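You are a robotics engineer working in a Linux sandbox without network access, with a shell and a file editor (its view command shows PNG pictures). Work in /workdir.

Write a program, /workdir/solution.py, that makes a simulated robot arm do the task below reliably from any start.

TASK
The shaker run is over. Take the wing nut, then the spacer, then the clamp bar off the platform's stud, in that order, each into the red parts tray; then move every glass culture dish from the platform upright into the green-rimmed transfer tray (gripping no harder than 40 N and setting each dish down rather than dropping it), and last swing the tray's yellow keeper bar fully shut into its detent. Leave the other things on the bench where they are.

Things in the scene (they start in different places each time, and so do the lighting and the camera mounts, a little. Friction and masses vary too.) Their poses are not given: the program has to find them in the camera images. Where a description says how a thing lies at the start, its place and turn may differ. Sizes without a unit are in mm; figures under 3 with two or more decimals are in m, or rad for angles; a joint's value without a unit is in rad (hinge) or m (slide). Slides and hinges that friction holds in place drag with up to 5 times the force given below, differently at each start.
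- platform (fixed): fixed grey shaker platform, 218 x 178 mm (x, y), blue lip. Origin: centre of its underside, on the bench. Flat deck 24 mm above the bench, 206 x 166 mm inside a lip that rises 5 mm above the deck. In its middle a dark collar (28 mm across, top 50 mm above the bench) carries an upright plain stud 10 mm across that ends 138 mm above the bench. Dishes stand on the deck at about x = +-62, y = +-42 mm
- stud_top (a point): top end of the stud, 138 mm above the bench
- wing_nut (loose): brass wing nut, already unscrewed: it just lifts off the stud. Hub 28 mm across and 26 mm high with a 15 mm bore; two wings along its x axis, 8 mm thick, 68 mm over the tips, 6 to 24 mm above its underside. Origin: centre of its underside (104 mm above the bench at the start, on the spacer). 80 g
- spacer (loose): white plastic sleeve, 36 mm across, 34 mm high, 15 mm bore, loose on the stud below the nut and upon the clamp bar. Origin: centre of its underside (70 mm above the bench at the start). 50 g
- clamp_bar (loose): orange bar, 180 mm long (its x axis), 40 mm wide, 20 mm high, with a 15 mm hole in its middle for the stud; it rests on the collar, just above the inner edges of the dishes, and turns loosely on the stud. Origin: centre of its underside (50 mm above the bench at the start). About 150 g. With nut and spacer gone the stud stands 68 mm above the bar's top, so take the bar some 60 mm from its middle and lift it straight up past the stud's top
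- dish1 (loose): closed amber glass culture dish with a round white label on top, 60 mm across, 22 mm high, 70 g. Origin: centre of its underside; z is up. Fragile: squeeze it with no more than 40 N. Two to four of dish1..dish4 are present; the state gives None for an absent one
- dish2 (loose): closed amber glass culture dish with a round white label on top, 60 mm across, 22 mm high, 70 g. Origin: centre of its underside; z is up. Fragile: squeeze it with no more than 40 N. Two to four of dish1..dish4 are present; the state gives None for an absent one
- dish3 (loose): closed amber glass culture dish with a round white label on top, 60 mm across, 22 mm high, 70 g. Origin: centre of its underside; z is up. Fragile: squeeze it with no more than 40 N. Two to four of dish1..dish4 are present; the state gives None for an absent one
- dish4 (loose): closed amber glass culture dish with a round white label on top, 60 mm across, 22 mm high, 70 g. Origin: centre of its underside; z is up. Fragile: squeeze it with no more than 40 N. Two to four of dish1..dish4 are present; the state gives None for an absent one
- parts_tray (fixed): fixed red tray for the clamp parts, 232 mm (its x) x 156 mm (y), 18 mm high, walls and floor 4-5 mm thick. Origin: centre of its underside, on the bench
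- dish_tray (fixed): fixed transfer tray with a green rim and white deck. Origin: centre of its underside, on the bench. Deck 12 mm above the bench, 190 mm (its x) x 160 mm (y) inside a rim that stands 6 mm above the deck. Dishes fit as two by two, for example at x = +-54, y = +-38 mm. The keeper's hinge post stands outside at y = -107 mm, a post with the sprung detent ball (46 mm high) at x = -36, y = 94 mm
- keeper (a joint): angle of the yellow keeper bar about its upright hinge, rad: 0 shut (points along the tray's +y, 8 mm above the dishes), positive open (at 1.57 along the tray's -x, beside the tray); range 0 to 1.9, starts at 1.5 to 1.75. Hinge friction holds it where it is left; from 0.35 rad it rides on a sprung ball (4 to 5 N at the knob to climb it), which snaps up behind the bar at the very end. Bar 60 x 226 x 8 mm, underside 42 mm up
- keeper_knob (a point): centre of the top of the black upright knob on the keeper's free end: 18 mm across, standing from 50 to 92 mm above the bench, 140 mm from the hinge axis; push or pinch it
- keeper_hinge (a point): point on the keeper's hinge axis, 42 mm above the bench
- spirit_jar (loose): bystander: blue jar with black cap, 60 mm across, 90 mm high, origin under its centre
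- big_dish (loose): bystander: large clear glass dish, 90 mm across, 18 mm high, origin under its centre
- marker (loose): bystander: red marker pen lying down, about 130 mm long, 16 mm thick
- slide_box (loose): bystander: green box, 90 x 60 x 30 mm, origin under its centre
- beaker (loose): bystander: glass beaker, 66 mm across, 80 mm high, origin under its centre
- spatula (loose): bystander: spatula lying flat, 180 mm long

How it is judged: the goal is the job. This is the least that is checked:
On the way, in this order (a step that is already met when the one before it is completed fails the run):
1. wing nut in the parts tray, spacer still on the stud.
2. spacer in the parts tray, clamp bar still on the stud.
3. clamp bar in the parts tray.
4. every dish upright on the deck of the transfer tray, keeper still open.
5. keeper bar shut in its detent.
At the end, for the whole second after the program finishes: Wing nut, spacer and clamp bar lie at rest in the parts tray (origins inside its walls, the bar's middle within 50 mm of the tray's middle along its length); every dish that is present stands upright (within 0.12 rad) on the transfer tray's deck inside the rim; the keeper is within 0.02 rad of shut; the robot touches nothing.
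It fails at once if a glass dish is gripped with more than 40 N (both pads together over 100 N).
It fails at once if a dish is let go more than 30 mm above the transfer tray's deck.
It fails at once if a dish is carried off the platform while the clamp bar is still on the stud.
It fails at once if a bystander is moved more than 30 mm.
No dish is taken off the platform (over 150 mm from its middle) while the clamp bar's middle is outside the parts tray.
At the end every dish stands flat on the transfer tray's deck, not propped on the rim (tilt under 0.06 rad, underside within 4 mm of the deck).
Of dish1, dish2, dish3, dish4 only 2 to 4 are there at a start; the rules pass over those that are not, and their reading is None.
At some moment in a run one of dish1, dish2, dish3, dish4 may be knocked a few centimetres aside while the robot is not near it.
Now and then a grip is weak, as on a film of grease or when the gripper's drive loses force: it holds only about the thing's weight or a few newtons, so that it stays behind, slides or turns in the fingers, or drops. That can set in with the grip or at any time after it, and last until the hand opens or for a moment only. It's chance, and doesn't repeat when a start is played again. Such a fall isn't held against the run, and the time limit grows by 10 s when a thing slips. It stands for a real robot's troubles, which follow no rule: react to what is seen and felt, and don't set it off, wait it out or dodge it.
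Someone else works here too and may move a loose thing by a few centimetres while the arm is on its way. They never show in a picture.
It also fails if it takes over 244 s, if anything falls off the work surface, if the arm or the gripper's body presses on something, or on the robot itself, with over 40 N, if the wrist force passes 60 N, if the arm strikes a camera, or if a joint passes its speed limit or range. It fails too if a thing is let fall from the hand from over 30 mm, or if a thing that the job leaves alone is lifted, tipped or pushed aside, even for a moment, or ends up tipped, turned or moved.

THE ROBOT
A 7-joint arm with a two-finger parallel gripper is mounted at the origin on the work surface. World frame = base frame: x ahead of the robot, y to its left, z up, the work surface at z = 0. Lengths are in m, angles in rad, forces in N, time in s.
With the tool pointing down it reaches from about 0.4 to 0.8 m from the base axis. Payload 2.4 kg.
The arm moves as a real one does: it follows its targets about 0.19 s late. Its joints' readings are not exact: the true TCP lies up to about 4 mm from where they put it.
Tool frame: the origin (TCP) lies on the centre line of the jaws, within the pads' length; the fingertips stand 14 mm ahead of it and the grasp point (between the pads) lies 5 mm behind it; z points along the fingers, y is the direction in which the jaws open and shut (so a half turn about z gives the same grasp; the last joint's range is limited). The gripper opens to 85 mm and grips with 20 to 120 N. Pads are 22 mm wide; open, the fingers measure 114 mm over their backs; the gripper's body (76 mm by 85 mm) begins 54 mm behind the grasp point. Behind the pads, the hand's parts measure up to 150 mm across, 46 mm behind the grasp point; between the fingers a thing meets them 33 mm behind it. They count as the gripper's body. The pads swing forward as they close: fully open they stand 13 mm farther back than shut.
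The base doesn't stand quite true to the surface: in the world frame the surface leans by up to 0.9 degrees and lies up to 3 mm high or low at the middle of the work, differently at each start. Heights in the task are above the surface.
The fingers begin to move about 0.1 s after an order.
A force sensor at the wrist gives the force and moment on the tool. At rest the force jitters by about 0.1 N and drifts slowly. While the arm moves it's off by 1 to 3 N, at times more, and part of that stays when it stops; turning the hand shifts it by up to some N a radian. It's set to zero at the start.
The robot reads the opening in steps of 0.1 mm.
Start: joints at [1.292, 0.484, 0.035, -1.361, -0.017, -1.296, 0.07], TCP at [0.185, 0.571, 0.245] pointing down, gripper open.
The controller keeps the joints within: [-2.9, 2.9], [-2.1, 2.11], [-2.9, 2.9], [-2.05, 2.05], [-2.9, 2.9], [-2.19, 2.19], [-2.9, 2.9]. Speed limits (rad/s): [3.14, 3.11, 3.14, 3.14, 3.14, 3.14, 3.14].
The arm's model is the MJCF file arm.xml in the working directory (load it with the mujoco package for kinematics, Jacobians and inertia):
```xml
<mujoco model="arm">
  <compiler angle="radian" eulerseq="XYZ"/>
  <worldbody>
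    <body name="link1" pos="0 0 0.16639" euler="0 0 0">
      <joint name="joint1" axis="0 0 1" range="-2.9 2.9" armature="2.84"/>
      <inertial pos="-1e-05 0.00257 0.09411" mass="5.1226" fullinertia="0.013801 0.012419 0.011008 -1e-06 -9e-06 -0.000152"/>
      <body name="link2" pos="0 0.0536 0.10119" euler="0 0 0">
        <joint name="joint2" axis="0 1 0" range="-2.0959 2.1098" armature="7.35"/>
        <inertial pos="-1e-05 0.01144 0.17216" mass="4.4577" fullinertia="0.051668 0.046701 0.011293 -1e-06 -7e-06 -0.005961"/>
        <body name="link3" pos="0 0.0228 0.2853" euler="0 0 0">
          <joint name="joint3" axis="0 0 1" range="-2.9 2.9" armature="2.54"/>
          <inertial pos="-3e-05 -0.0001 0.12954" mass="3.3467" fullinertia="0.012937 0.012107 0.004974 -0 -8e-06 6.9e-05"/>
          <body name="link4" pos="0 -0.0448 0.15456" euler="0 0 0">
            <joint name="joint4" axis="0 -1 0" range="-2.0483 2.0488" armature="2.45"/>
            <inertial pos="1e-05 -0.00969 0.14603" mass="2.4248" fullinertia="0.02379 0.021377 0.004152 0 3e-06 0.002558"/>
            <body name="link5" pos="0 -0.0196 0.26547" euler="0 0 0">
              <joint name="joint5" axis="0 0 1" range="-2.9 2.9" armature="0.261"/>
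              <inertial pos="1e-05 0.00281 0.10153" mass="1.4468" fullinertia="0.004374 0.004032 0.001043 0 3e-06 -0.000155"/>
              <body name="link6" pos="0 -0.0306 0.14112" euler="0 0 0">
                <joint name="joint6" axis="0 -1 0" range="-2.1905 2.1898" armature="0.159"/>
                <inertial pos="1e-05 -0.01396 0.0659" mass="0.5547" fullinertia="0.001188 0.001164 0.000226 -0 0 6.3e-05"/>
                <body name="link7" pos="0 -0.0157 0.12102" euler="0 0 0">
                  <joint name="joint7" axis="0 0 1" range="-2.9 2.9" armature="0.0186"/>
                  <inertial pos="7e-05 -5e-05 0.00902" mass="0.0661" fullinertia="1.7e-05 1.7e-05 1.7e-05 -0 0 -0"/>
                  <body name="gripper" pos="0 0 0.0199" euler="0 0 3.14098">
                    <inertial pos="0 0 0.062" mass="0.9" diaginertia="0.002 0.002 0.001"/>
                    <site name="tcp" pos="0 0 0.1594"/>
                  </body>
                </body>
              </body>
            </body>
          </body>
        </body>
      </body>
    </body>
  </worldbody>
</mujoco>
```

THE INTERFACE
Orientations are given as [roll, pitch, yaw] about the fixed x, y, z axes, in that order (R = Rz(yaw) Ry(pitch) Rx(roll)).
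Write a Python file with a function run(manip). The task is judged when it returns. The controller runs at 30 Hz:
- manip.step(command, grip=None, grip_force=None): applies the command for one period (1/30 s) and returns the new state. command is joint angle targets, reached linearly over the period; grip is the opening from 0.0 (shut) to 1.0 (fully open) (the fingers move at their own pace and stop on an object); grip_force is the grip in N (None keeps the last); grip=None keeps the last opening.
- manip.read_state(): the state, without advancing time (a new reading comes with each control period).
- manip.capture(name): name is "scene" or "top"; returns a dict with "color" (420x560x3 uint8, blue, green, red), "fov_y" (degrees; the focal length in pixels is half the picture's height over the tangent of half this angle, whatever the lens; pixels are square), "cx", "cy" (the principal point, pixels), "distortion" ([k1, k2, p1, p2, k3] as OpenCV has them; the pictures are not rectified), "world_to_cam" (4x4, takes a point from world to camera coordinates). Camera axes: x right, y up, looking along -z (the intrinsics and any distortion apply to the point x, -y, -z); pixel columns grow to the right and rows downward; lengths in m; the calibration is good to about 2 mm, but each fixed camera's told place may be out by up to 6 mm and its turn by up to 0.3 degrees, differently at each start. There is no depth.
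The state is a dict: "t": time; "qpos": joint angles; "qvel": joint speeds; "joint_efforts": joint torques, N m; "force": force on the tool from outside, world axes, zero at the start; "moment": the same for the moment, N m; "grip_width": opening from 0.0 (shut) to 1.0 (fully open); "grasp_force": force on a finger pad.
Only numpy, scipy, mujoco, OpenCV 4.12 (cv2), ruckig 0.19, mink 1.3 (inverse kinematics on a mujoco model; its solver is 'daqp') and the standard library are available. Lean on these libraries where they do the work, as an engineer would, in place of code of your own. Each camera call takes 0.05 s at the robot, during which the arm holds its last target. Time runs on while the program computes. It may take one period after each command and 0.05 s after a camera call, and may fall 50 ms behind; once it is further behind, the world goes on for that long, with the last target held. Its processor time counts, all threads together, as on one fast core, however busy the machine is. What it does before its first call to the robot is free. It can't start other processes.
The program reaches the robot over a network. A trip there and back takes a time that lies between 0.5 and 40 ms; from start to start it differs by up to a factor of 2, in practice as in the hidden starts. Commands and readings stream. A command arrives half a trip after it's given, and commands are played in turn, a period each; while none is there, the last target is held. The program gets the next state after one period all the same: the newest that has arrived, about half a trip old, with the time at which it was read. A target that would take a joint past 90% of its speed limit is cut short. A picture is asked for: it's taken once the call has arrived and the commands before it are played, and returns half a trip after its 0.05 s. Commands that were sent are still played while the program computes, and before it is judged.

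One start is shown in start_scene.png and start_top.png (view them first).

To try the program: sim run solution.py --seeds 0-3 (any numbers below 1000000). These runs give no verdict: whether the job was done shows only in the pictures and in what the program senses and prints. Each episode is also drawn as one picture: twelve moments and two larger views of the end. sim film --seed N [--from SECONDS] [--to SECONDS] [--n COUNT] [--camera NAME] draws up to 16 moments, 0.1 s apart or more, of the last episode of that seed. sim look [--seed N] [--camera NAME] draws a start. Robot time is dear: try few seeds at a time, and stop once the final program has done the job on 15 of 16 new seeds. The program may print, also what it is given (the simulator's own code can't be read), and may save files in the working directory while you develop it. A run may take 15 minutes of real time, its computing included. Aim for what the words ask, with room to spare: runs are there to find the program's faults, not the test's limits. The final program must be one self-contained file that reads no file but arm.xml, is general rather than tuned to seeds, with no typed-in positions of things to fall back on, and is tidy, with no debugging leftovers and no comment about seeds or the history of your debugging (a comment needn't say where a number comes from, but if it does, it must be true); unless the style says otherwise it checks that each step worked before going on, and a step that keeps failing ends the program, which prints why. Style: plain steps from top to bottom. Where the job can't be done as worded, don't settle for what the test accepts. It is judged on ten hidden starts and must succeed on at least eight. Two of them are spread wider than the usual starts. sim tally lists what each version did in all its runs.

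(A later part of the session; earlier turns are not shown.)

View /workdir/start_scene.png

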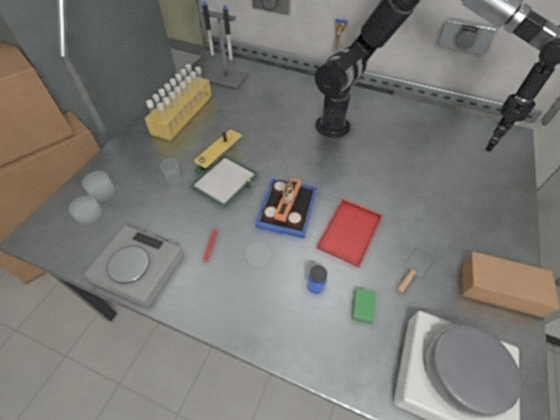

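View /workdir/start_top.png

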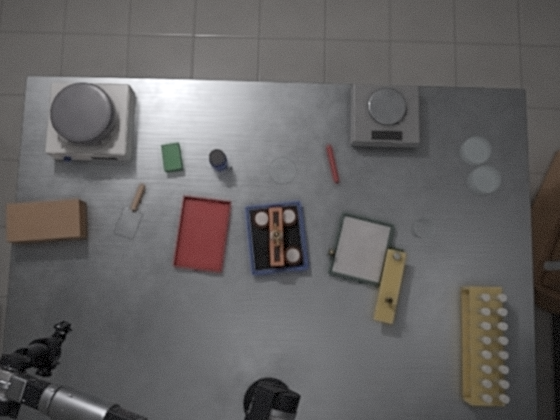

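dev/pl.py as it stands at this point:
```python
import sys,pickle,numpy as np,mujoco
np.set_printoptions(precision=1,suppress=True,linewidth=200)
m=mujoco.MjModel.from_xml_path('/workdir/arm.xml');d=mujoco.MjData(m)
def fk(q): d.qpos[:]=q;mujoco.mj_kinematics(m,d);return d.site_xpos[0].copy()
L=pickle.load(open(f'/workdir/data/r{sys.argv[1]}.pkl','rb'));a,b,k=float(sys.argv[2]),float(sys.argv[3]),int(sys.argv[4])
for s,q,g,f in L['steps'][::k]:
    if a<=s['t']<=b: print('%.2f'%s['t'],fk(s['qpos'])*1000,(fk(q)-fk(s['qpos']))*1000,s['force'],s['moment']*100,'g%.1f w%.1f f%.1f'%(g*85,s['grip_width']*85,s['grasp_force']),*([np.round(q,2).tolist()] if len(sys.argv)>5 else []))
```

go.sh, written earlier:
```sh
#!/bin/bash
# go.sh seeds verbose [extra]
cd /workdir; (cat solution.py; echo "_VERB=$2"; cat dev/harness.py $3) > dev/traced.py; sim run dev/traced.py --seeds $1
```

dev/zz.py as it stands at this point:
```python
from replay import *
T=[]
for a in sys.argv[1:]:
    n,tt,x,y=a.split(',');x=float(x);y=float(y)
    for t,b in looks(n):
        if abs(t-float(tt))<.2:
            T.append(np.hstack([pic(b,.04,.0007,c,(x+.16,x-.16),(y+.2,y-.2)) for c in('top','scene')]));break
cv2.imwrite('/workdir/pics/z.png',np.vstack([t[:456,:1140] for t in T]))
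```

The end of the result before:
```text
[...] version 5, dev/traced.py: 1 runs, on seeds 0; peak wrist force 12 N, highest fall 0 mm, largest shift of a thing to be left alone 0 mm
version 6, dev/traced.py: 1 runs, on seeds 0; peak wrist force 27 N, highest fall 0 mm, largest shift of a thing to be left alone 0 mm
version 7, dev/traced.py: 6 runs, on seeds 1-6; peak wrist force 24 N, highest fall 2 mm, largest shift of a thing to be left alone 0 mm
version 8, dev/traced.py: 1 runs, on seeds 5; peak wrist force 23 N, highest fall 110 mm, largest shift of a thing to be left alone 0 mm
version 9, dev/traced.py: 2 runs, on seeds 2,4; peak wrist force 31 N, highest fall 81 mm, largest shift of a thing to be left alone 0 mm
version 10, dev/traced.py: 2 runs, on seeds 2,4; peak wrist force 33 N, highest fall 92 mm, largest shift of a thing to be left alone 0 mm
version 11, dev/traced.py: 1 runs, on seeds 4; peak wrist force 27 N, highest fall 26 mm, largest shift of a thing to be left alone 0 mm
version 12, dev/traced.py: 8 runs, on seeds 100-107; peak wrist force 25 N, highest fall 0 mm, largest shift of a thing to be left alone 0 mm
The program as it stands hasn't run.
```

```bash
cd /workdir && sim run solution.py --seeds 200-207
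```

```text
seed 200: ran (174.27 s, 2.04 s of it while the program computed)
  peaks (forces smoothed over 0.04 s; joint_speed as a share of its limit): {'wrist_N': 22.26, 'joint_speed': 0.5}
  printed:
    done
seed 201: ran (193.92 s, 1.96 s of it while the program computed)
  peaks (forces smoothed over 0.04 s; joint_speed as a share of its limit): {'wrist_N': 22.4, 'joint_speed': 0.49}; upsets: ['dish3 knocked at 30.7 s']
  printed:
    the grip on the spacer is weak
    the grip on the spacer is weak
    stopped: the keeper still stands at 0.020 rad
seed 202: ran (152.5 s, 1.97 s of it while the program computed)
  peaks (forces smoothed over 0.04 s; joint_speed as a share of its limit): {'wrist_N': 22.41, 'joint_speed': 0.44}; upsets: ['dish1 knocked at 30.5 s']
  printed:
    done
seed 203: ran (135.2 s, 1.84 s of it while the program computed)
  peaks (forces smoothed over 0.04 s; joint_speed as a share of its limit): {'wrist_N': 22.73, 'joint_speed': 0.47}; upsets: ['dish4 knocked at 30.9 s']
  printed:
    done
seed 204: ran (137.1 s, 1.79 s of it while the program computed)
  peaks (forces smoothed over 0.04 s; joint_speed as a share of its limit): {'wrist_N': 22.59, 'joint_speed': 0.49}; upsets: ['dish1 knocked at 30.0 s']
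  printed:
    the grip on the dish is weak
    done
seed 205: ran (232.91 s, 2.33 s of it while the program computed)
  peaks (forces smoothed over 0.04 s; joint_speed as a share of its limit): {'wrist_N': 20.91, 'joint_speed': 0.5}; upsets: ['dish1 knocked at 31.9 s']
  printed:
    the grip on the dish is weak
    stopped: could not get every dish into the transfer tray
seed 206: ran (150.89 s, 1.93 s of it while the program computed)
  peaks (forces smoothed over 0.04 s; joint_speed as a share of its limit): {'wrist_N': 22.1, 'joint_speed': 0.44}; upsets: ['dish2 knocked at 52.0 s']
  printed:
    done
seed 207: ran (134.34 s, 1.87 s of it while the program computed)
  peaks (forces smoothed over 0.04 s; joint_speed as a share of its limit): {'wrist_N': 25.22, 'joint_speed': 0.44}; upsets: ['dish2 knocked at 40.0 s']
  printed:
    the dish touched 8 mm early
    done
seed 200 drawn, picture: /workdir/pics/film_84_200.png
seed 201 drawn, picture: /workdir/pics/film_84_201.png
seed 202 drawn, picture: /workdir/pics/film_84_202.png
seed 203 drawn, picture: /workdir/pics/film_84_203.png
seed 204 drawn, picture: /workdir/pics/film_84_204.png
seed 205 drawn, picture: /workdir/pics/film_84_205.png
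seed 206 drawn, picture: /workdir/pics/film_84_206.png
seed 207 drawn, picture: /workdir/pics/film_84_207.png
8 run
```

View /workdir/pics/film_84_205.png

View /workdir/pics/film_84_201.png

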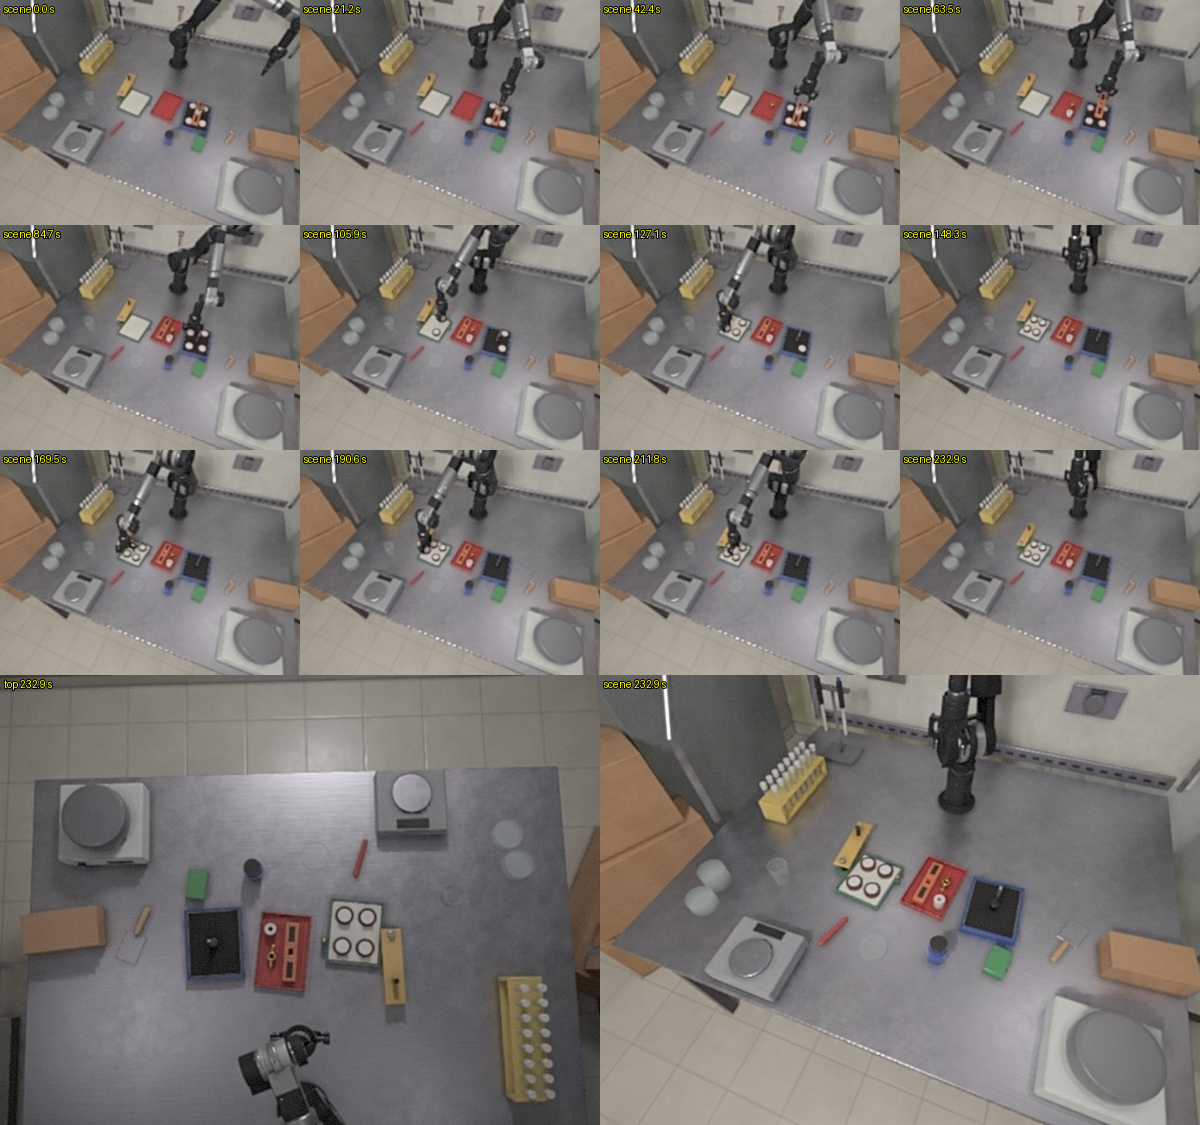

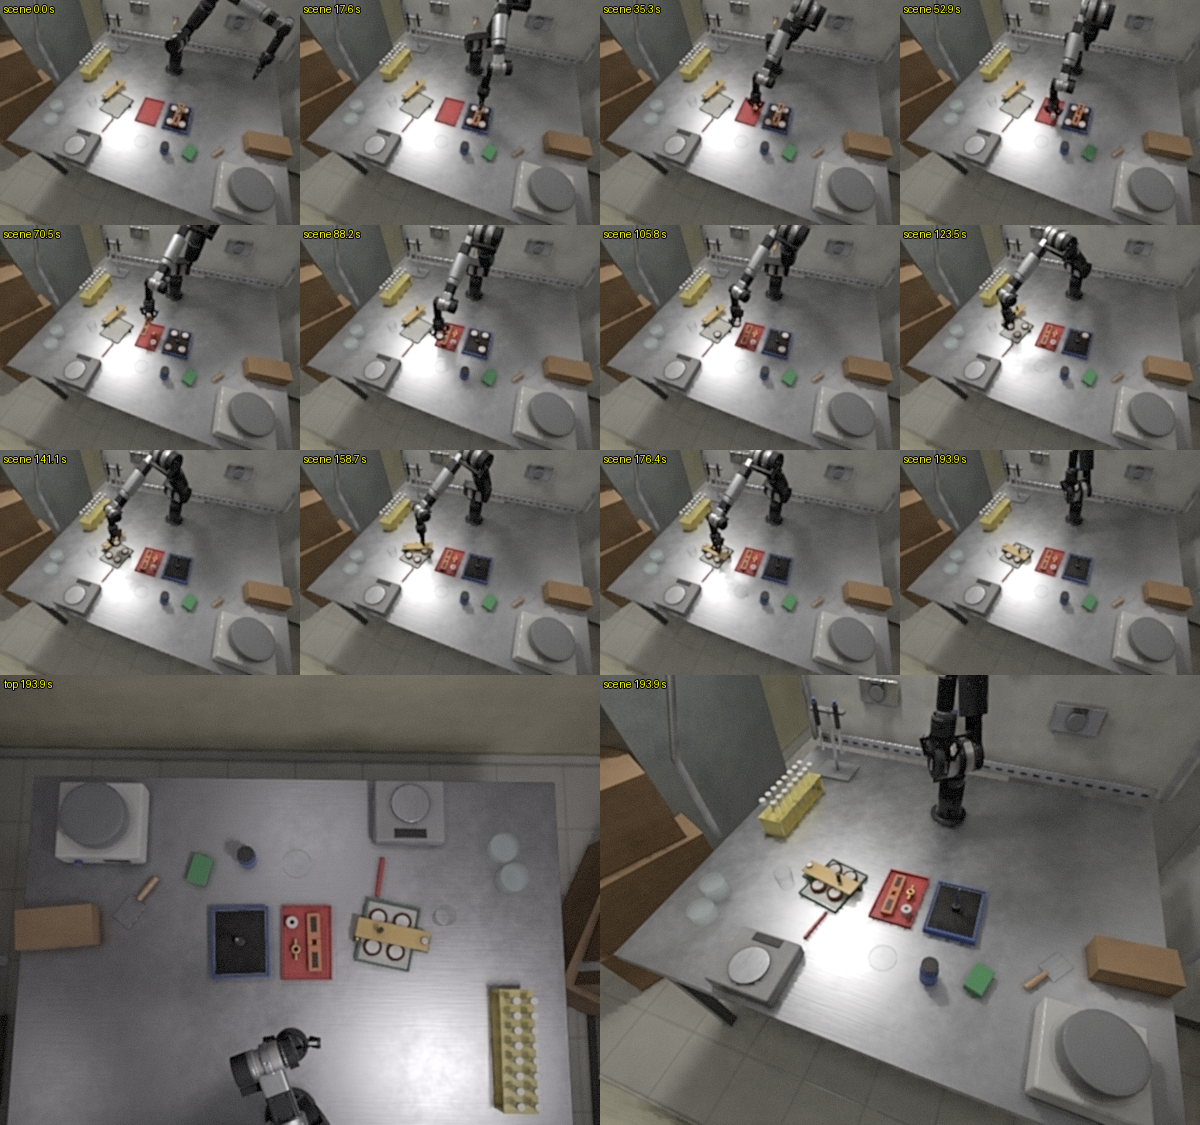

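```bash
cd /workdir && dev/go.sh 201,205 1 2>&1 | cut -c1-200; cat dev/replay.py dev/chk.py
```

```bash
cd /workdir && python -c "
import cv2,numpy as np
ims=[]
for s in (200,202,203,204,206,207):
    im=cv2.imread(f'pics/film_84_{s}.png')[675:,:600]
    c=cv2.resize(im[170:350,150:470],None,fx=2,fy=2,interpolation=cv2.INTER_CUBIC); cv2.putText(c,str(s),(5,20),0,0.7,(0,255,255),2); ims.append(c)
cv2.imwrite('pics/z.png',np.vstack([np.hstack(ims[i:i+2]) for i in (0,2,4)]))"
```

View /workdir/pics/z.png

```text
seed 201: ran (168.45 s, 2.13 s of it while the program computed)
  peaks (forces smoothed over 0.04 s; joint_speed as a share of its limit): {'wrist_N': 23.26, 'joint_speed': 0.49}; upsets: ['dish3 knocked at 30.7 s']
  printed:
    2.2-2.2 keeper_angle 1.5222
    7.1-10.2 feel_sideways [-0.0001  0.0006]
    16.7-19.1 feel_sideways [-0.0001  0.    ]
    22.2-23.7 feel_sideways [ 0.0003 -0.0012]
       corr axis0 -0.5 pred 0.0
       corr axis1 -1.1 pred 0.0
       corr axis2 -0.7 pred 0.0
    24.1-24.1 find_part wing nut[0.5145 0.1683 0.2094] z0.104 True
    24.1-24.1 plan_release [[ 0.4957 -0.0036  0.0235  0.0127  0.    ], 0.0080]
    24.1-24.1 plan_grasp [[0.5145 0.1683 0.123  0.2094 0.    ], 0.0480, load 0 0.0190]
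    24.1-29.8 take load 0 0.0190
    29.8-29.8 plan_release [[ 0.4957 -0.0036  0.0235  0.0127  0.    ], 0.0080]
    29.8-29.8 plan_carry route z=0.169
    31.0-36.4 set_down -0.0075
    39.5-39.5 find_part wing nut[ 0.492 -0.002  0.   ] z0.0045 False
    39.5-39.5 plan_release [[ 0.4594 -0.0631  0.021   0.0127  0.    ], 0.0090]
    39.5-39.5 find_part spacer[0.5145 0.1683 0.0416] z0.07 True
    39.5-39.5 plan_release [[0.5775 0.0094 0.0385 0.0127 0.    ], 0.0125]
    39.5-39.5 plan_grasp [[ 0.5145  0.1683  0.104  -0.      0.    ], 0.0560, load 0 0.0340]
    39.5-46.7 take load 0 0.0340
    46.7-46.7 plan_release [[0.5775 0.0094 0.0385 0.0127 0.    ], 0.0125]
    46.7-46.7 plan_carry route z=0.184
       corr axis2 -2.0 pred -0.7
    48.0-52.3 set_down -0.0006
    55.6-55.6 find_part spacer[0.5756 0.01   0.    ] z0.0045 False
    55.6-55.6 plan_release [[ 0.4594 -0.0631  0.021   0.0127  0.    ], 0.0090]
    55.6-55.6 find_part clamp bar[ 0.513   0.167  -0.0249] z0.05 True
    55.6-55.6 plan_release [[ 0.4594 -0.0631  0.021   0.0127  0.    ], 0.0090]
    55.6-55.6 plan_grasp [[ 0.4561  0.1685  0.0665 -0.0249  0.    ], 0.0600, load 0.057 0.0165]
    55.6-63.2 take load 0.057 0.0165
    63.2-63.2 plan_release [[ 0.4594 -0.0631  0.021   0.0127  0.    ], 0.0090]
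    63.2-63.2 plan_carry route z=0.182
       corr axis2 -3.1 pred -1.5
    65.1-74.6 set_down -0.0007
    77.7-77.7 find_part clamp bar[ 0.5154 -0.0598  0.0448] z0.0045 False
    77.7-77.7 feel_height None
    77.7-77.7 plan_grasp [[0.586  0.1187 0.0405 0.1309 0.    ], 0.0800, load 0 0.0165]
    79.9-79.9 any_moved False
    77.7-84.5 take load 0 0.0165
    84.5-84.5 plan_release [[ 0.5959 -0.26    0.0285  1.3446  0.    ], 0.0076]
    84.5-84.5 plan_carry route z=0.076
    87.5-87.5 any_moved False
       corr axis2 -3.6 pred -3.6
    87.5-91.4 set_down 0.0000
       corr axis0 3.2 pred -0.5
       corr axis1 -4.6 pred -1.1
    95.5-95.5 feel_height None
    95.5-95.5 plan_grasp [[0.4585 0.126  0.0405 0.7854 0.    ], 0.0800, load 0 0.0165]
    97.4-97.4 any_moved False
    95.5-102.0 take load 0 0.0165
    102.0-102.0 plan_release [[ 0.5043 -0.2389  0.0285  1.3446  0.    ], 0.0076]
    102.0-102.0 plan_carry route z=0.076
    104.5-104.5 any_moved False
       corr axis2 -3.7 pred -3.6
    104.5-108.4 set_down -0.0000
       corr axis0 3.4 pred 2.1
       corr axis1 -5.3 pred -3.5
    112.4-112.4 feel_height None
    112.4-112.4 plan_grasp [[ 0.5748  0.2097  0.0405 -0.      0.    ], 0.0800, load 0 0.0165]
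    114.6-114.6 any_moved False
    112.4-119.1 take load 0 0.0165
    119.1-119.1 plan_release [[ 0.5802 -0.3282  0.0285 -1.797   0.    ], 0.0076]
    119.1-119.1 plan_carry route z=0.076
    121.9-121.9 any_moved False
       corr axis2 -4.7 pred -4.1
    121.9-125.8 set_down -0.0003
       corr axis0 4.2 pred 3.3
       corr axis1 -2.5 pred -5.0
    129.8-129.8 feel_height None
    129.8-129.8 plan_grasp [[0.4518 0.2037 0.0405 0.     0.    ], 0.0800, load 0 0.0165]
    131.8-131.8 any_moved False
    129.8-136.3 take load 0 0.0165
    136.3-136.3 plan_release [[ 0.4886 -0.3071  0.0285 -1.797   0.    ], 0.0076]
    136.3-136.3 plan_carry route z=0.076
    138.9-138.9 any_moved False
       corr axis2 -4.4 pred -4.3
    138.9-142.8 set_down -0.0001
       corr axis0 4.2 pred 3.5
       corr axis1 -2.8 pred -4.0
    146.6-146.6 keeper_angle 1.5190
    146.6-163.7 push_keeper None
    166.7-166.7 keeper_angle 0.0178
    @166.7 done
    log 266207
seed 205: ran (235.62 s, 2.48 s of it while the program computed)
  peaks (forces smoothed over 0.04 s; joint_speed as a share of its limit): {'wrist_N': 24.02, 'joint_speed': 0.5}; upsets: ['dish1 knocked at 31.9 s']
  printed:
    2.2-2.2 keeper_angle 1.7097
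    7.4-10.5 feel_sideways [-0.0002  0.0001]
    16.8-19.0 feel_sideways [0.0001 0.0023]
    22.2-23.7 feel_sideways [0.0008 0.    ]
       corr axis0 0.1 pred 0.0
       corr axis1 1.9 pred 0.0
       corr axis2 1.0 pred 0.0
    24.1-24.1 find_part wing nut[0.5014 0.2631 1.5359] z0.104 True
    24.1-24.1 plan_release [[ 0.4585  0.0873  0.0235 -0.1227  0.    ], 0.0080]
    24.1-24.1 plan_grasp [[0.5014 0.2631 0.123  1.5359 0.    ], 0.0480, load 0 0.0190]
    24.1-29.8 take load 0 0.0190
    29.8-29.8 plan_release [[ 0.4585  0.0873  0.0235 -0.1227  0.    ], 0.0080]
    29.8-29.8 plan_carry route z=0.169
       corr axis2 -0.3 pred 1.0
    32.1-36.8 set_down -0.0006
    40.0-40.0 find_part wing nut[0.453 0.088 0.   ] z0.0045 False
    40.0-40.0 plan_release [[ 0.4146  0.0332  0.021  -0.1227  0.    ], 0.0090]
    40.0-40.0 find_part spacer[0.5014 0.2631 0.043 ] z0.07 True
    40.0-40.0 plan_release [[ 0.5414  0.0891  0.0385 -0.1227  0.    ], 0.0125]
    40.0-40.0 plan_grasp [[0.5014 0.2631 0.104  0.     0.    ], 0.0560, load 0 0.0340]
    @45.7 the grip on the spacer is weak
    40.0-48.7 take load 0 0.0340
    48.7-48.7 plan_release [[ 0.5414  0.0891  0.0385 -0.1227  0.    ], 0.0125]
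    48.7-48.7 plan_carry route z=0.184
       corr axis2 0.3 pred 0.4
    49.9-54.1 set_down -0.0001
    57.4-57.4 find_part spacer[0.5397 0.0908 0.    ] z0.0045 False
    57.4-57.4 plan_release [[ 0.4146  0.0332  0.021  -0.1227  0.    ], 0.0090]
    57.4-57.4 find_part clamp bar[ 0.5017  0.2617 -0.0108] z0.05 True
    57.4-57.4 plan_release [[ 0.4146  0.0332  0.021  -0.1227  0.    ], 0.0090]
    57.4-57.4 plan_grasp [[ 0.4447  0.2623  0.0665 -0.0108  0.    ], 0.0600, load 0.057 0.0165]
    57.4-65.1 take load 0.057 0.0165
    65.1-65.1 plan_release [[ 0.4146  0.0332  0.021  -0.1227  0.    ], 0.0090]
    65.1-65.1 plan_carry route z=0.182
    @75.1 the clamp bar touched 9 mm early
    75.1-78.4 lay_flat None
    67.0-78.4 set_down 0.0008
    81.5-81.5 find_part clamp bar[ 0.4715  0.0259 -0.1233] z0.0045 False
    81.5-81.5 feel_height None
    81.5-81.5 plan_grasp [[0.4622 0.209  0.0405 0.2618 0.    ], 0.0800, load 0 0.0165]
    83.6-83.6 any_moved False
    81.5-88.2 take load 0 0.0165
    88.2-88.2 plan_release [[ 0.5771 -0.1409  0.0285  1.4595  0.    ], 0.0076]
    88.2-88.2 plan_carry route z=0.075
    91.2-91.2 any_moved False
       corr axis2 1.1 pred -0.5
    91.2-94.9 set_down 0.0005
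       corr axis0 2.5 pred 0.1
       corr axis1 0.1 pred 1.8
    98.9-98.9 feel_height None
    98.9-98.9 plan_grasp [[ 0.5683  0.2249  0.0405 -0.5236  0.    ], 0.0800, load 0 0.0165]
    101.2-101.2 any_moved False
    98.9-105.8 take load 0 0.0165
    105.8-105.8 plan_release [[ 0.4837 -0.1305  0.0285 -1.6821  0.    ], 0.0076]
    105.8-105.8 plan_carry route z=0.075
    107.8-107.8 any_moved False
       corr axis2 -0.0 pred 0.4
    107.8-111.6 set_down -0.0002
       corr axis0 3.1 pred 1.8
       corr axis1 0.3 pred 0.6
    115.4-115.4 feel_height None
    115.4-115.4 plan_grasp [[0.4365 0.2988 0.0405 0.     0.    ], 0.0800, load 0 0.0165]
    117.5-117.5 any_moved False
    115.4-122.1 take load 0 0.0165
    122.1-122.1 plan_release [[ 0.5694 -0.2105  0.0285  1.4595  0.    ], 0.0076]
    122.1-122.1 plan_carry route z=0.075
    126.0-126.0 any_moved False
       corr axis2 0.9 pred 0.3
    126.0-129.8 set_down 0.0004
       corr axis0 2.5 pred 2.8
       corr axis1 1.2 pred 0.2
    133.9-133.9 feel_height None
    133.9-133.9 plan_grasp [[0.5575 0.3075 0.0405 0.     0.    ], 0.0800, load 0 0.0165]
    136.1-136.1 any_moved False
    133.9-140.7 take load 0 0.0165
    140.7-140.7 plan_release [[ 0.4759 -0.2001  0.0285 -1.6821  0.    ], 0.0076]
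    140.7-140.7 plan_carry route z=0.075
    143.3-143.3 any_moved False
       corr axis2 -0.2 pred 0.3
    143.3-147.2 set_down -0.0003
       corr axis0 3.4 pred 2.6
       corr axis1 0.3 pred 0.6
    150.9-150.9 feel_height None
    150.9-150.9 plan_grasp [[ 0.5748 -0.1392  0.0285  0.7854  0.    ], 0.0800, load 0 0.0165]
    153.2-153.2 any_moved False
    150.9-157.8 take load 0 0.0165
    157.8-157.8 plan_release [[ 0.5771 -0.1409  0.0285  1.4595  0.    ], 0.0076]
    157.8-157.8 plan_carry route z=0.072
    159.5-159.5 any_moved False
       corr axis2 1.1 pred 0.6
    159.5-163.3 set_down 0.0004
       corr axis0 2.6 pred 2.5
       corr axis1 1.0 pred 0.7
    167.3-167.3 feel_height None
    167.3-167.3 plan_grasp [[ 0.5697 -0.2113  0.0285  0.6545  0.    ], 0.0800, load 0 0.0165]
    169.6-169.6 any_moved False
    167.3-174.2 take load 0 0.0165
    174.2-174.2 plan_release [[ 0.5694 -0.2105  0.0285  1.4595  0.    ], 0.0076]
    174.2-174.2 plan_carry route z=0.072
    176.1-176.1 any_moved False
       corr axis2 1.1 pred 0.5
    176.1-179.8 set_down 0.0004
       corr axis0 2.6 pred 2.9
       corr axis1 1.0 pred 0.6
    183.9-183.9 feel_height None
    183.9-183.9 plan_grasp [[ 0.5772 -0.1415  0.0285  0.6545  0.    ], 0.0800, load 0 0.0165]
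    186.2-186.2 any_moved False
    183.9-190.8 take load 0 0.0165
    190.8-190.8 plan_release [[ 0.5771 -0.1409  0.0285  1.4595  0.    ], 0.0076]
    190.8-190.8 plan_carry route z=0.072
    192.7-192.7 any_moved False
       corr axis2 1.3 pred 0.8
    192.7-196.4 set_down 0.0005
       corr axis0 2.7 pred 2.4
       corr axis1 0.8 pred 0.8
    200.4-200.4 feel_height None
    200.4-200.4 plan_grasp [[ 0.5697 -0.211   0.0285  0.6545  0.    ], 0.0800, load 0 0.0165]
    202.8-202.8 any_moved False
    200.4-207.4 take load 0 0.0165
    207.4-207.4 plan_release [[ 0.5694 -0.2105  0.0285  1.4595  0.    ], 0.0076]
    207.4-207.4 plan_carry route z=0.072
    209.2-209.2 any_moved False
       corr axis2 1.3 pred 0.7
    209.2-213.0 set_down 0.0005
       corr axis0 2.6 pred 2.9
       corr axis1 1.2 pred 0.7
    217.1-217.1 feel_height None
    217.1-217.1 plan_grasp [[ 0.5697 -0.211   0.0285  0.6545  0.    ], 0.0800, load 0 0.0165]
    219.4-219.4 any_moved False
    217.1-224.1 take load 0 0.0165
    224.1-224.1 plan_release [[ 0.5694 -0.2105  0.0285  1.4595  0.    ], 0.0076]
    224.1-224.1 plan_carry route z=0.072
    225.9-225.9 any_moved False
       corr axis2 1.4 pred 0.8
    225.9-229.6 set_down 0.0005
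       corr axis0 2.7 pred 2.8
       corr axis1 1.0 pred 0.7
    @233.7 stopped: could not get every dish into the transfer tray
    log 266803
seed 201 drawn, picture: /workdir/pics/film_86_201.png
seed 205 drawn, picture: /workdir/pics/film_86_205.png
2 run
import sys;sys.path.insert(0,'/workdir')
import pickle
from solution import *
np.set_printoptions(precision=3,suppress=True,linewidth=200)
class R:
    def __init__(s,n):
        s.L=pickle.load(open(f'/workdir/data/r{n}.pkl','rb'));s.shots=s.L['shots'];s.i=0
        s.looks=[i for i in range(len(s.shots)-3) if [x[1] for x in s.shots[i:i+4]]==['top','top','scene','scene']]
    def capture(s,n):
        x=s.shots[s.i];assert x[1]==n;s.i+=1;return x[2]
def looks(n):
    r=R(n);b=Bench(r)
    for i in r.looks:
        r.i=i;b.look();yield r.shots[i][0],b
def pic(b,z=.03,res=.002,cam='top',x=(.8,.3),y=(.5,-.5)):
    v=getattr(b,cam);G=lattice(np.arange(*x,-res),np.arange(*y,-res))
    return (v.sample(v.colour,at_height(G,z))*1.3).clip(0,255).astype('u1')
if __name__=='__main__':
    T=[]
    for t,b in looks(sys.argv[1]):
        im=pic(b,res=.0017,y=(.45,-.45));cv2.putText(im,'%.1f'%t,(5,15),0,.5,(0,255,255));T.append(im)
    while len(T)%3: T.append(0*T[0])
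    cv2.imwrite('/workdir/pics/z.png',np.vstack([np.hstack(T[i:i+3]) for i in range(0,len(T),3)]))
from replay import *
for n in sys.argv[1:]:
  out=[];last=None
  for t,b in looks(n):
    if t==last: continue
    last=t
    k=b.keeper_angle();s=''
    if k<1: s+=' K%.3f'%k
    else:
      for kind in (NUT,SPACER,BAR):
        p=b.find_part(kind)
        s+='?' if p is None else 's' if p.on_stud else ('T' if well_stowed(b,p) else 't') if in_parts_tray(b,p) else 'x'
        if p is None or p.on_stud:
            b.parts.pop(kind,None);break
      D=b.find_dishes();s='%d/%d'%(sum(on_tray_deck(b,d) for d in D),len(D))+s
      light=b.top.plan(b.top.light,.046);sp=ndimage.gaussian_filter(light, 2.5) - ndimage.gaussian_filter(light, 8)
      if 'TTT' in s: s+='(%.0f)'%sp[inside(b.platform, GRID, 0.078, 0.058) & (distance(GRID, b.platform) > 0.035)].max()
    out.append(s)
  print(n,*out)
```

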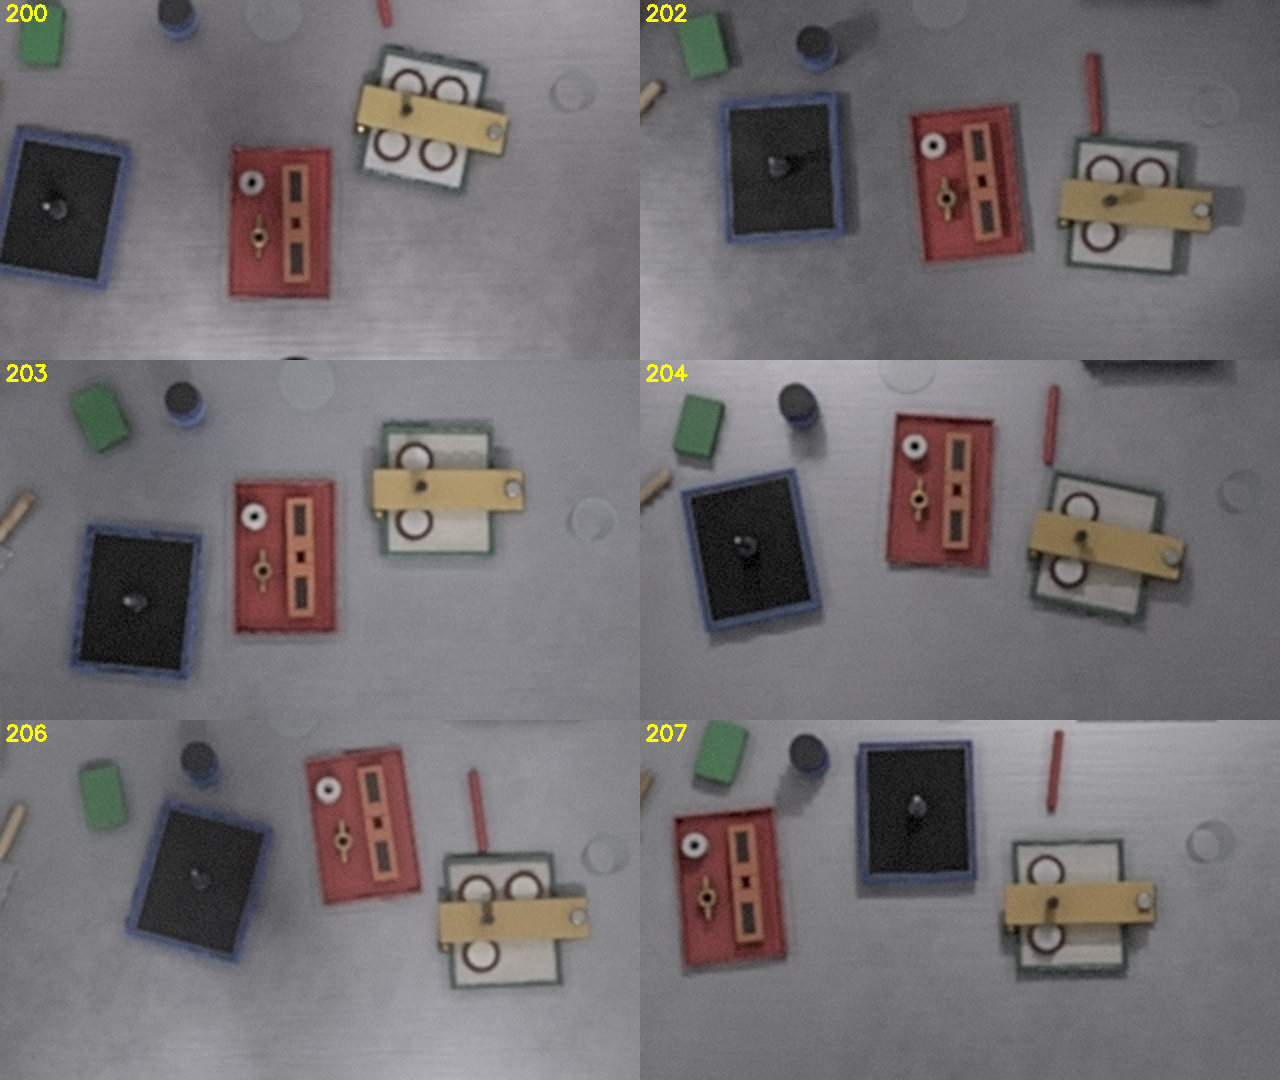

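```bash
cd /workdir && cat > dev/t1.py <<'E'
from replay import *
T=[]
for t,b in looks('266803'):
    D=b.find_dishes()
    print(round(t,1),[(d.xy.round(3).tolist(),d.z,to_local(b.dish_tray,d.xy).round(3).tolist()) for d in D if d.z!=PLATFORM_DECK])
    if 125<t<170:
        im=pic(b,res=.0008,x=(.72,.36),y=(.02,-.38))
        for d in D: cv2.circle(im,(int((.02-d.xy[1])/.0008),int((.72-d.xy[0])/.0008)),3,(0,0,255),-1)
        T.append(im)
cv2.imwrite('/workdir/pics/z.png',np.hstack(T))
E
cd dev && python t1.py; python pl.py 266207 158 164 3
```

View /workdir/pics/z.png

```text
2.2 []
40.0 []
57.4 []
81.5 []
98.9 [([0.575, -0.139], 0.012, [0.044, 0.038])]
115.4 [([0.482, -0.13], 0.012, [-0.048, 0.037]), ([0.575, -0.139], 0.012, [0.045, 0.038])]
133.9 [([0.482, -0.13], 0.012, [-0.048, 0.037]), ([0.57, -0.212], 0.012, [0.047, -0.034]), ([0.575, -0.139], 0.012, [0.044, 0.038])]
150.9 [([0.446, -0.162], 0.012, [-0.081, 0.002]), ([0.475, -0.2], 0.012, [-0.048, -0.033]), ([0.482, -0.13], 0.012, [-0.048, 0.037]), ([0.57, -0.211], 0.012, [0.047, -0.034]), ([0.575, -0.139], 0.012, [0.044, 0.038])]
167.3 [([0.446, -0.162], 0.012, [-0.081, 0.002]), ([0.475, -0.2], 0.012, [-0.048, -0.033]), ([0.482, -0.13], 0.012, [-0.048, 0.037]), ([0.57, -0.211], 0.012, [0.047, -0.034]), ([0.577, -0.141], 0.012, [0.047, 0.037])]
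183.9 [([0.445, -0.162], 0.012, [-0.082, 0.001]), ([0.475, -0.2], 0.012, [-0.048, -0.033]), ([0.482, -0.13], 0.012, [-0.048, 0.037]), ([0.57, -0.211], 0.012, [0.047, -0.033]), ([0.577, -0.142], 0.012, [0.047, 0.036])]
200.4 [([0.446, -0.162], 0.012, [-0.081, 0.002]), ([0.475, -0.2], 0.012, [-0.048, -0.033]), ([0.482, -0.13], 0.012, [-0.048, 0.037]), ([0.57, -0.211], 0.012, [0.047, -0.033]), ([0.577, -0.141], 0.012, [0.047, 0.037])]
217.1 [([0.445, -0.162], 0.012, [-0.082, 0.001]), ([0.475, -0.2], 0.012, [-0.048, -0.033]), ([0.482, -0.13], 0.012, [-0.048, 0.037]), ([0.57, -0.211], 0.012, [0.047, -0.033]), ([0.577, -0.141], 0.012, [0.047, 0.037])]
233.7 [([0.445, -0.162], 0.012, [-0.082, 0.001]), ([0.475, -0.2], 0.012, [-0.048, -0.033]), ([0.482, -0.131], 0.012, [-0.048, 0.037]), ([0.569, -0.211], 0.012, [0.047, -0.033]), ([0.577, -0.141], 0.012, [0.047, 0.037])]
158.03 [ 506.2 -253.9   74. ] [7.9 0.6 0.1] [-4.3 -0.1  2.3] [11.4 67.4 -4.2] g23.0 w22.9 f1.9
158.13 [ 509.8 -253.6   74. ] [7.5 0.4 0.1] [-1.6  0.9  0.2] [15.2 24.2 -3. ] g23.0 w22.9 f0.7
158.23 [ 513.5 -253.2   74.1] [7.  0.  0.1] [-1.8  1.4  0.4] [13.2 22.9 -1.8] g23.0 w22.9 f0.7
158.33 [ 516.7 -253.    74.1] [ 7.1 -0.2  0.1] [-1.8  0.4  1.1] [15.3 22.3 -2.6] g23.0 w22.9 f0.7
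158.43 [ 519.9 -252.9   74.1] [ 7.1 -0.4  0.1] [-1.1  0.2  0.1] [16.2 23.  -2.1] g23.0 w22.9 f0.7
158.53 [ 523.1 -252.9   74.1] [ 7.1 -0.5  0.1] [-1.7  0.4  0.1] [17.  22.6 -2.3] g23.0 w22.9 f0.7
158.63 [ 526.4 -253.    74.1] [ 7.1 -0.7  0.1] [-1.4  0.9  1.2] [17.5 22.4 -2.6] g23.0 w22.9 f0.7
158.73 [ 529.6 -253.1   74.1] [ 6.  -0.8  0.1] [-1.4  0.7 -0. ] [18.8 20.8 -2.4] g23.0 w22.9 f0.7
158.83 [ 532.7 -253.4   74. ] [ 3.1 -0.6  0.1] [-1.4  0.4  0.4] [19.3 19.7 -2.7] g23.0 w22.9 f0.7
158.93 [ 534.8 -253.6   74. ] [ 1.  -0.3  0.2] [-1.4  0.6  0.2] [16.6 18.9 -2.7] g23.0 w22.9 f0.6
159.03 [ 535.3 -253.9   73.5] [ 0.5 -0.1  0.7] [-1.8  0.6  0.8] [11.7 21.6 -1.8] g23.0 w22.9 f0.6
159.13 [ 535.8 -254.    73.4] [0.4 0.  0.8] [-1.7  0.3  0.1] [17.  19.1 -2.3] g23.0 w22.9 f0.6
159.23 [ 536.3 -254.1   73.8] [0.7 0.1 0.4] [-1.2 -0.1 -1.5] [10.8 17.7 -2.2] g23.0 w22.9 f0.6
159.33 [ 536.6 -254.3   74. ] [1.2 0.1 0.2] [-1.6 -0.6 -1.2] [ 7.  17.5 -1.7] g23.0 w22.9 f0.6
159.43 [ 536.7 -254.3   73.9] [2.  0.  0.3] [-1.3 -1.   0. ] [-3.9 15.4  0.1] g23.0 w22.9 f0.4
159.53 [ 536.8 -254.3   73.9] [ 2.6 -0.1  0.2] [-1.9 -1.1 -0.8] [-6.3 19.4 -0.9] g23.0 w22.9 f0.6
159.63 [ 538.  -254.2   74.4] [ 2.2 -0.2 -0.3] [-1.6 -0.1 -0.9] [ 0.5 17.6 -1.2] g23.0 w22.9 f0.6
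159.73 [ 539.3 -254.2   74.9] [ 1.7 -0.3 -0.7] [-1.4 -0.5 -1. ] [ 2.2 17.5 -0.5] g23.0 w22.9 f0.6
159.83 [ 540.2 -254.3   74.8] [ 1.6 -0.4 -0.6] [-1.9 -0.   0.7] [ 8.5 20.2 -1.7] g23.0 w22.9 f0.6
159.93 [ 541.2 -254.5   74.7] [ 1.5 -0.4 -0.6] [-1.5  0.4  0.6] [10.3 19.9 -2.1] g23.0 w22.9 f0.6
160.03 [ 541.9 -254.6   74.5] [ 1.5 -0.3 -0.4] [-1.8 -0.4  1.3] [ 9.  19.7 -2.5] g23.0 w22.9 f0.6
160.13 [ 542.6 -254.8   74.4] [ 1.6 -0.3 -0.2] [-1.8  0.1  1.1] [ 9.3 20.6 -1.4] g23.0 w22.9 f0.6
160.23 [ 543.4 -254.9   74.2] [ 1.7 -0.3 -0.1] [-1.8  0.3  1.4] [ 9.9 19.3 -2.1] g23.0 w22.9 f0.6
160.33 [ 544.2 -255.    74.2] [ 1.7 -0.3 -0. ] [-1.9  0.1  0.8] [10.6 20.9 -2.1] g23.0 w22.9 f0.6
160.43 [ 545.  -255.2   74.2] [ 1.7 -0.3 -0. ] [-1.5  0.2  1. ] [10.6 20.  -2.3] g23.0 w22.9 f0.6
160.53 [ 545.8 -255.3   74.2] [ 1.7 -0.4 -0. ] [-1.9 -0.2  1.5] [12.7 20.7 -2.1] g23.0 w22.9 f0.6
160.63 [ 546.6 -255.4   74.2] [ 1.7 -0.4 -0. ] [-1.5 -0.3  1. ] [13.  19.1 -2. ] g23.0 w22.9 f0.6
160.73 [ 547.4 -255.6   74.1] [ 1.7 -0.4  0. ] [-1.6  0.2  1. ] [13.2 18.7 -2.3] g23.0 w22.9 f0.6
160.83 [ 548.2 -255.7   74.1] [ 1.7 -0.4  0. ] [-1.6  0.4  0.9] [15.6 19.1 -1.9] g23.0 w22.9 f0.6
160.93 [ 549.  -255.9   74.1] [ 1.7 -0.4  0. ] [-1.5  0.7  1. ] [16.4 20.3 -2.2] g23.0 w22.9 f0.6
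161.03 [ 549.8 -256.    74.1] [ 1.7 -0.5  0. ] [-1.4  0.2  1.3] [17.7 18.3 -2.3] g23.0 w22.9 f0.6
161.13 [ 550.6 -256.2   74.1] [ 1.7 -0.5  0. ] [-1.2  0.3  0.8] [18.1 18.8 -2.2] g23.0 w22.9 f0.7
161.23 [ 551.4 -256.4   74.1] [ 1.7 -0.5  0.1] [-1.5  0.7  0.3] [18.5 14.6 -2.7] g23.0 w22.9 f0.6
161.33 [ 552.4 -256.7   74.1] [ 1.6 -0.4  0. ] [-1.2  0.2  0.3] [ 9.5  5.3 -1.7] g23.0 w22.9 f0.2
161.43 [ 553.3 -257.1   74.2] [ 1.4 -0.2 -0. ] [-0.3 -0.3 -0.3] [ 1.2 -1.3 -1.4] g23.0 w22.9 f0.0
161.53 [ 554.  -257.3   74.2] [ 1.5 -0.2 -0.1] [-0.5 -1.   0.3] [ 0.8 -1.3 -0.8] g23.0 w22.9 f0.0
161.63 [ 554.7 -257.4   74.2] [ 1.6 -0.3 -0. ] [-0.9 -0.6  0.2] [ 0.5 -1.5 -1.3] g23.0 w22.9 f0.0
161.73 [ 555.1 -257.5   74.1] [ 2.1 -0.4  0. ] [-2.5 -0.3  0.8] [ 6.7 27.3 -1.5] g23.0 w22.9 f0.9
161.83 [ 555.2 -257.6   74.1] [ 2.8 -0.5  0.1] [-5.2  0.4  2.4] [22.3 73.2 -2.9] g23.0 w23.1 f2.2
161.93 [ 555.3 -257.7   74. ] [ 3.5 -0.6  0.2] [-7.3  2.2  4.4] [ 38.5 121.9  -3.9] g23.0 w23.1 f3.6
162.03 [ 555.3 -257.8   73.9] [ 4.2 -0.8  0.2] [-9.2  2.5  5.5] [ 51.6 157.5  -4.9] g23.0 w23.1 f4.7
162.13 [ 555.4 -257.9   73.9] [ 5.  -0.9  0.3] [-11.3   3.1   6.7] [ 65.  192.5  -5.5] g23.0 w23.1 f5.8
162.23 [ 555.4 -258.    73.8] [ 5.7 -1.1  0.3] [-13.1   4.2   8. ] [ 78.9 228.8  -6.5] g23.0 w23.1 f6.9
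162.33 [ 555.5 -258.    73.8] [ 6.2 -1.2  0.4] [-15.2   4.7  10. ] [ 93.3 264.9  -7.1] g23.0 w23.1 f7.9
162.43 [ 555.5 -258.1   73.7] [ 6.2 -1.1  0.4] [-17.4   5.7  10.8] [107.8 298.5  -7.1] g23.0 w23.1 f9.0
162.53 [ 555.6 -258.2   73.7] [-0.  0.  0.] [-18.3   6.2  11.7] [114.6 314.8  -8.5] g23.0 w23.1 f9.5
162.63 [ 555.5 -258.2   73.6] [0.1 0.  0.1] [-16.5   5.8  13.5] [115.8 283.4  -8.4] g23.0 w23.1 f8.5
162.73 [ 555.3 -258.1   73.7] [ 0.2 -0.   0. ] [-10.4   4.1  12.3] [ 84.2 181.9  -6.6] g23.0 w23.1 f5.5
162.83 [ 555.2 -258.2   73.6] [0.3 0.  0. ] [-7.   2.9  6.5] [ 61.  115.3  -5. ] g40.0 w23.1 f3.6
162.93 [ 555.2 -258.2   73.5] [0.3 0.1 0.1] [-5.9  2.5  5.7] [54.2 96.  -4.3] g40.0 w23.1 f3.0
163.03 [ 556.8 -258.8   73.6] [-1.2  0.7  0.1] [-0.7 -0.7  0. ] [ 1.8 -1.5 -1.2] g40.0 w36.3 f0.0
163.13 [ 556.6 -258.8   73.7] [-1.   0.6  0.3] [-0.6 -1.   0.1] [ 1.6 -2.2 -1.1] g40.0 w39.9 f0.0
163.23 [ 556.1 -258.6   73.6] [-0.6  0.4  5.8] [-0.6 -0.6 -0. ] [ 2.1 -1.7 -1.2] g40.0 w39.9 f0.0
163.33 [ 555.7 -258.3   74.2] [-0.2  0.1 15. ] [-0.8 -0.9 -0.7] [ 1.  -3.  -1.6] g40.0 w39.9 f0.0
163.43 [ 554.2 -257.6   78.6] [ 1.3 -0.6 20.6] [-1.5 -0.4 -1.2] [ 2.3  0.5 -1.8] g40.0 w39.9 f0.0
163.53 [ 554.7 -257.8   87.7] [ 0.8 -0.4 21.3] [ 0.1 -1.8  0.2] [ 0.8 -1.6 -0.4] g40.0 w39.9 f0.0
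163.63 [ 555.5 -258.    98.2] [-0.  -0.1 17.2] [ 0.7 -0.9  0.3] [ 2.1 -2.1 -0.4] g40.0 w39.9 f0.0
163.73 [ 555.9 -258.1  107.7] [-0.3 -0.   8.4] [-0.6 -0.3 -0.3] [ 1.6 -0.8 -0.6] g40.0 w39.9 f0.0
163.83 [ 556.1 -258.1  113.6] [-0.6  0.   3.9] [-0.3 -0.9  0.3] [ 0.7 -2.  -1.1] g40.0 w39.9 f0.0
163.93 [ 555.7 -258.   115.5] [-0.2 -0.2 11.1] [-0.1 -0.2 -0.5] [ 1.1 -1.  -1.1] g40.0 w39.9 f0.0
```

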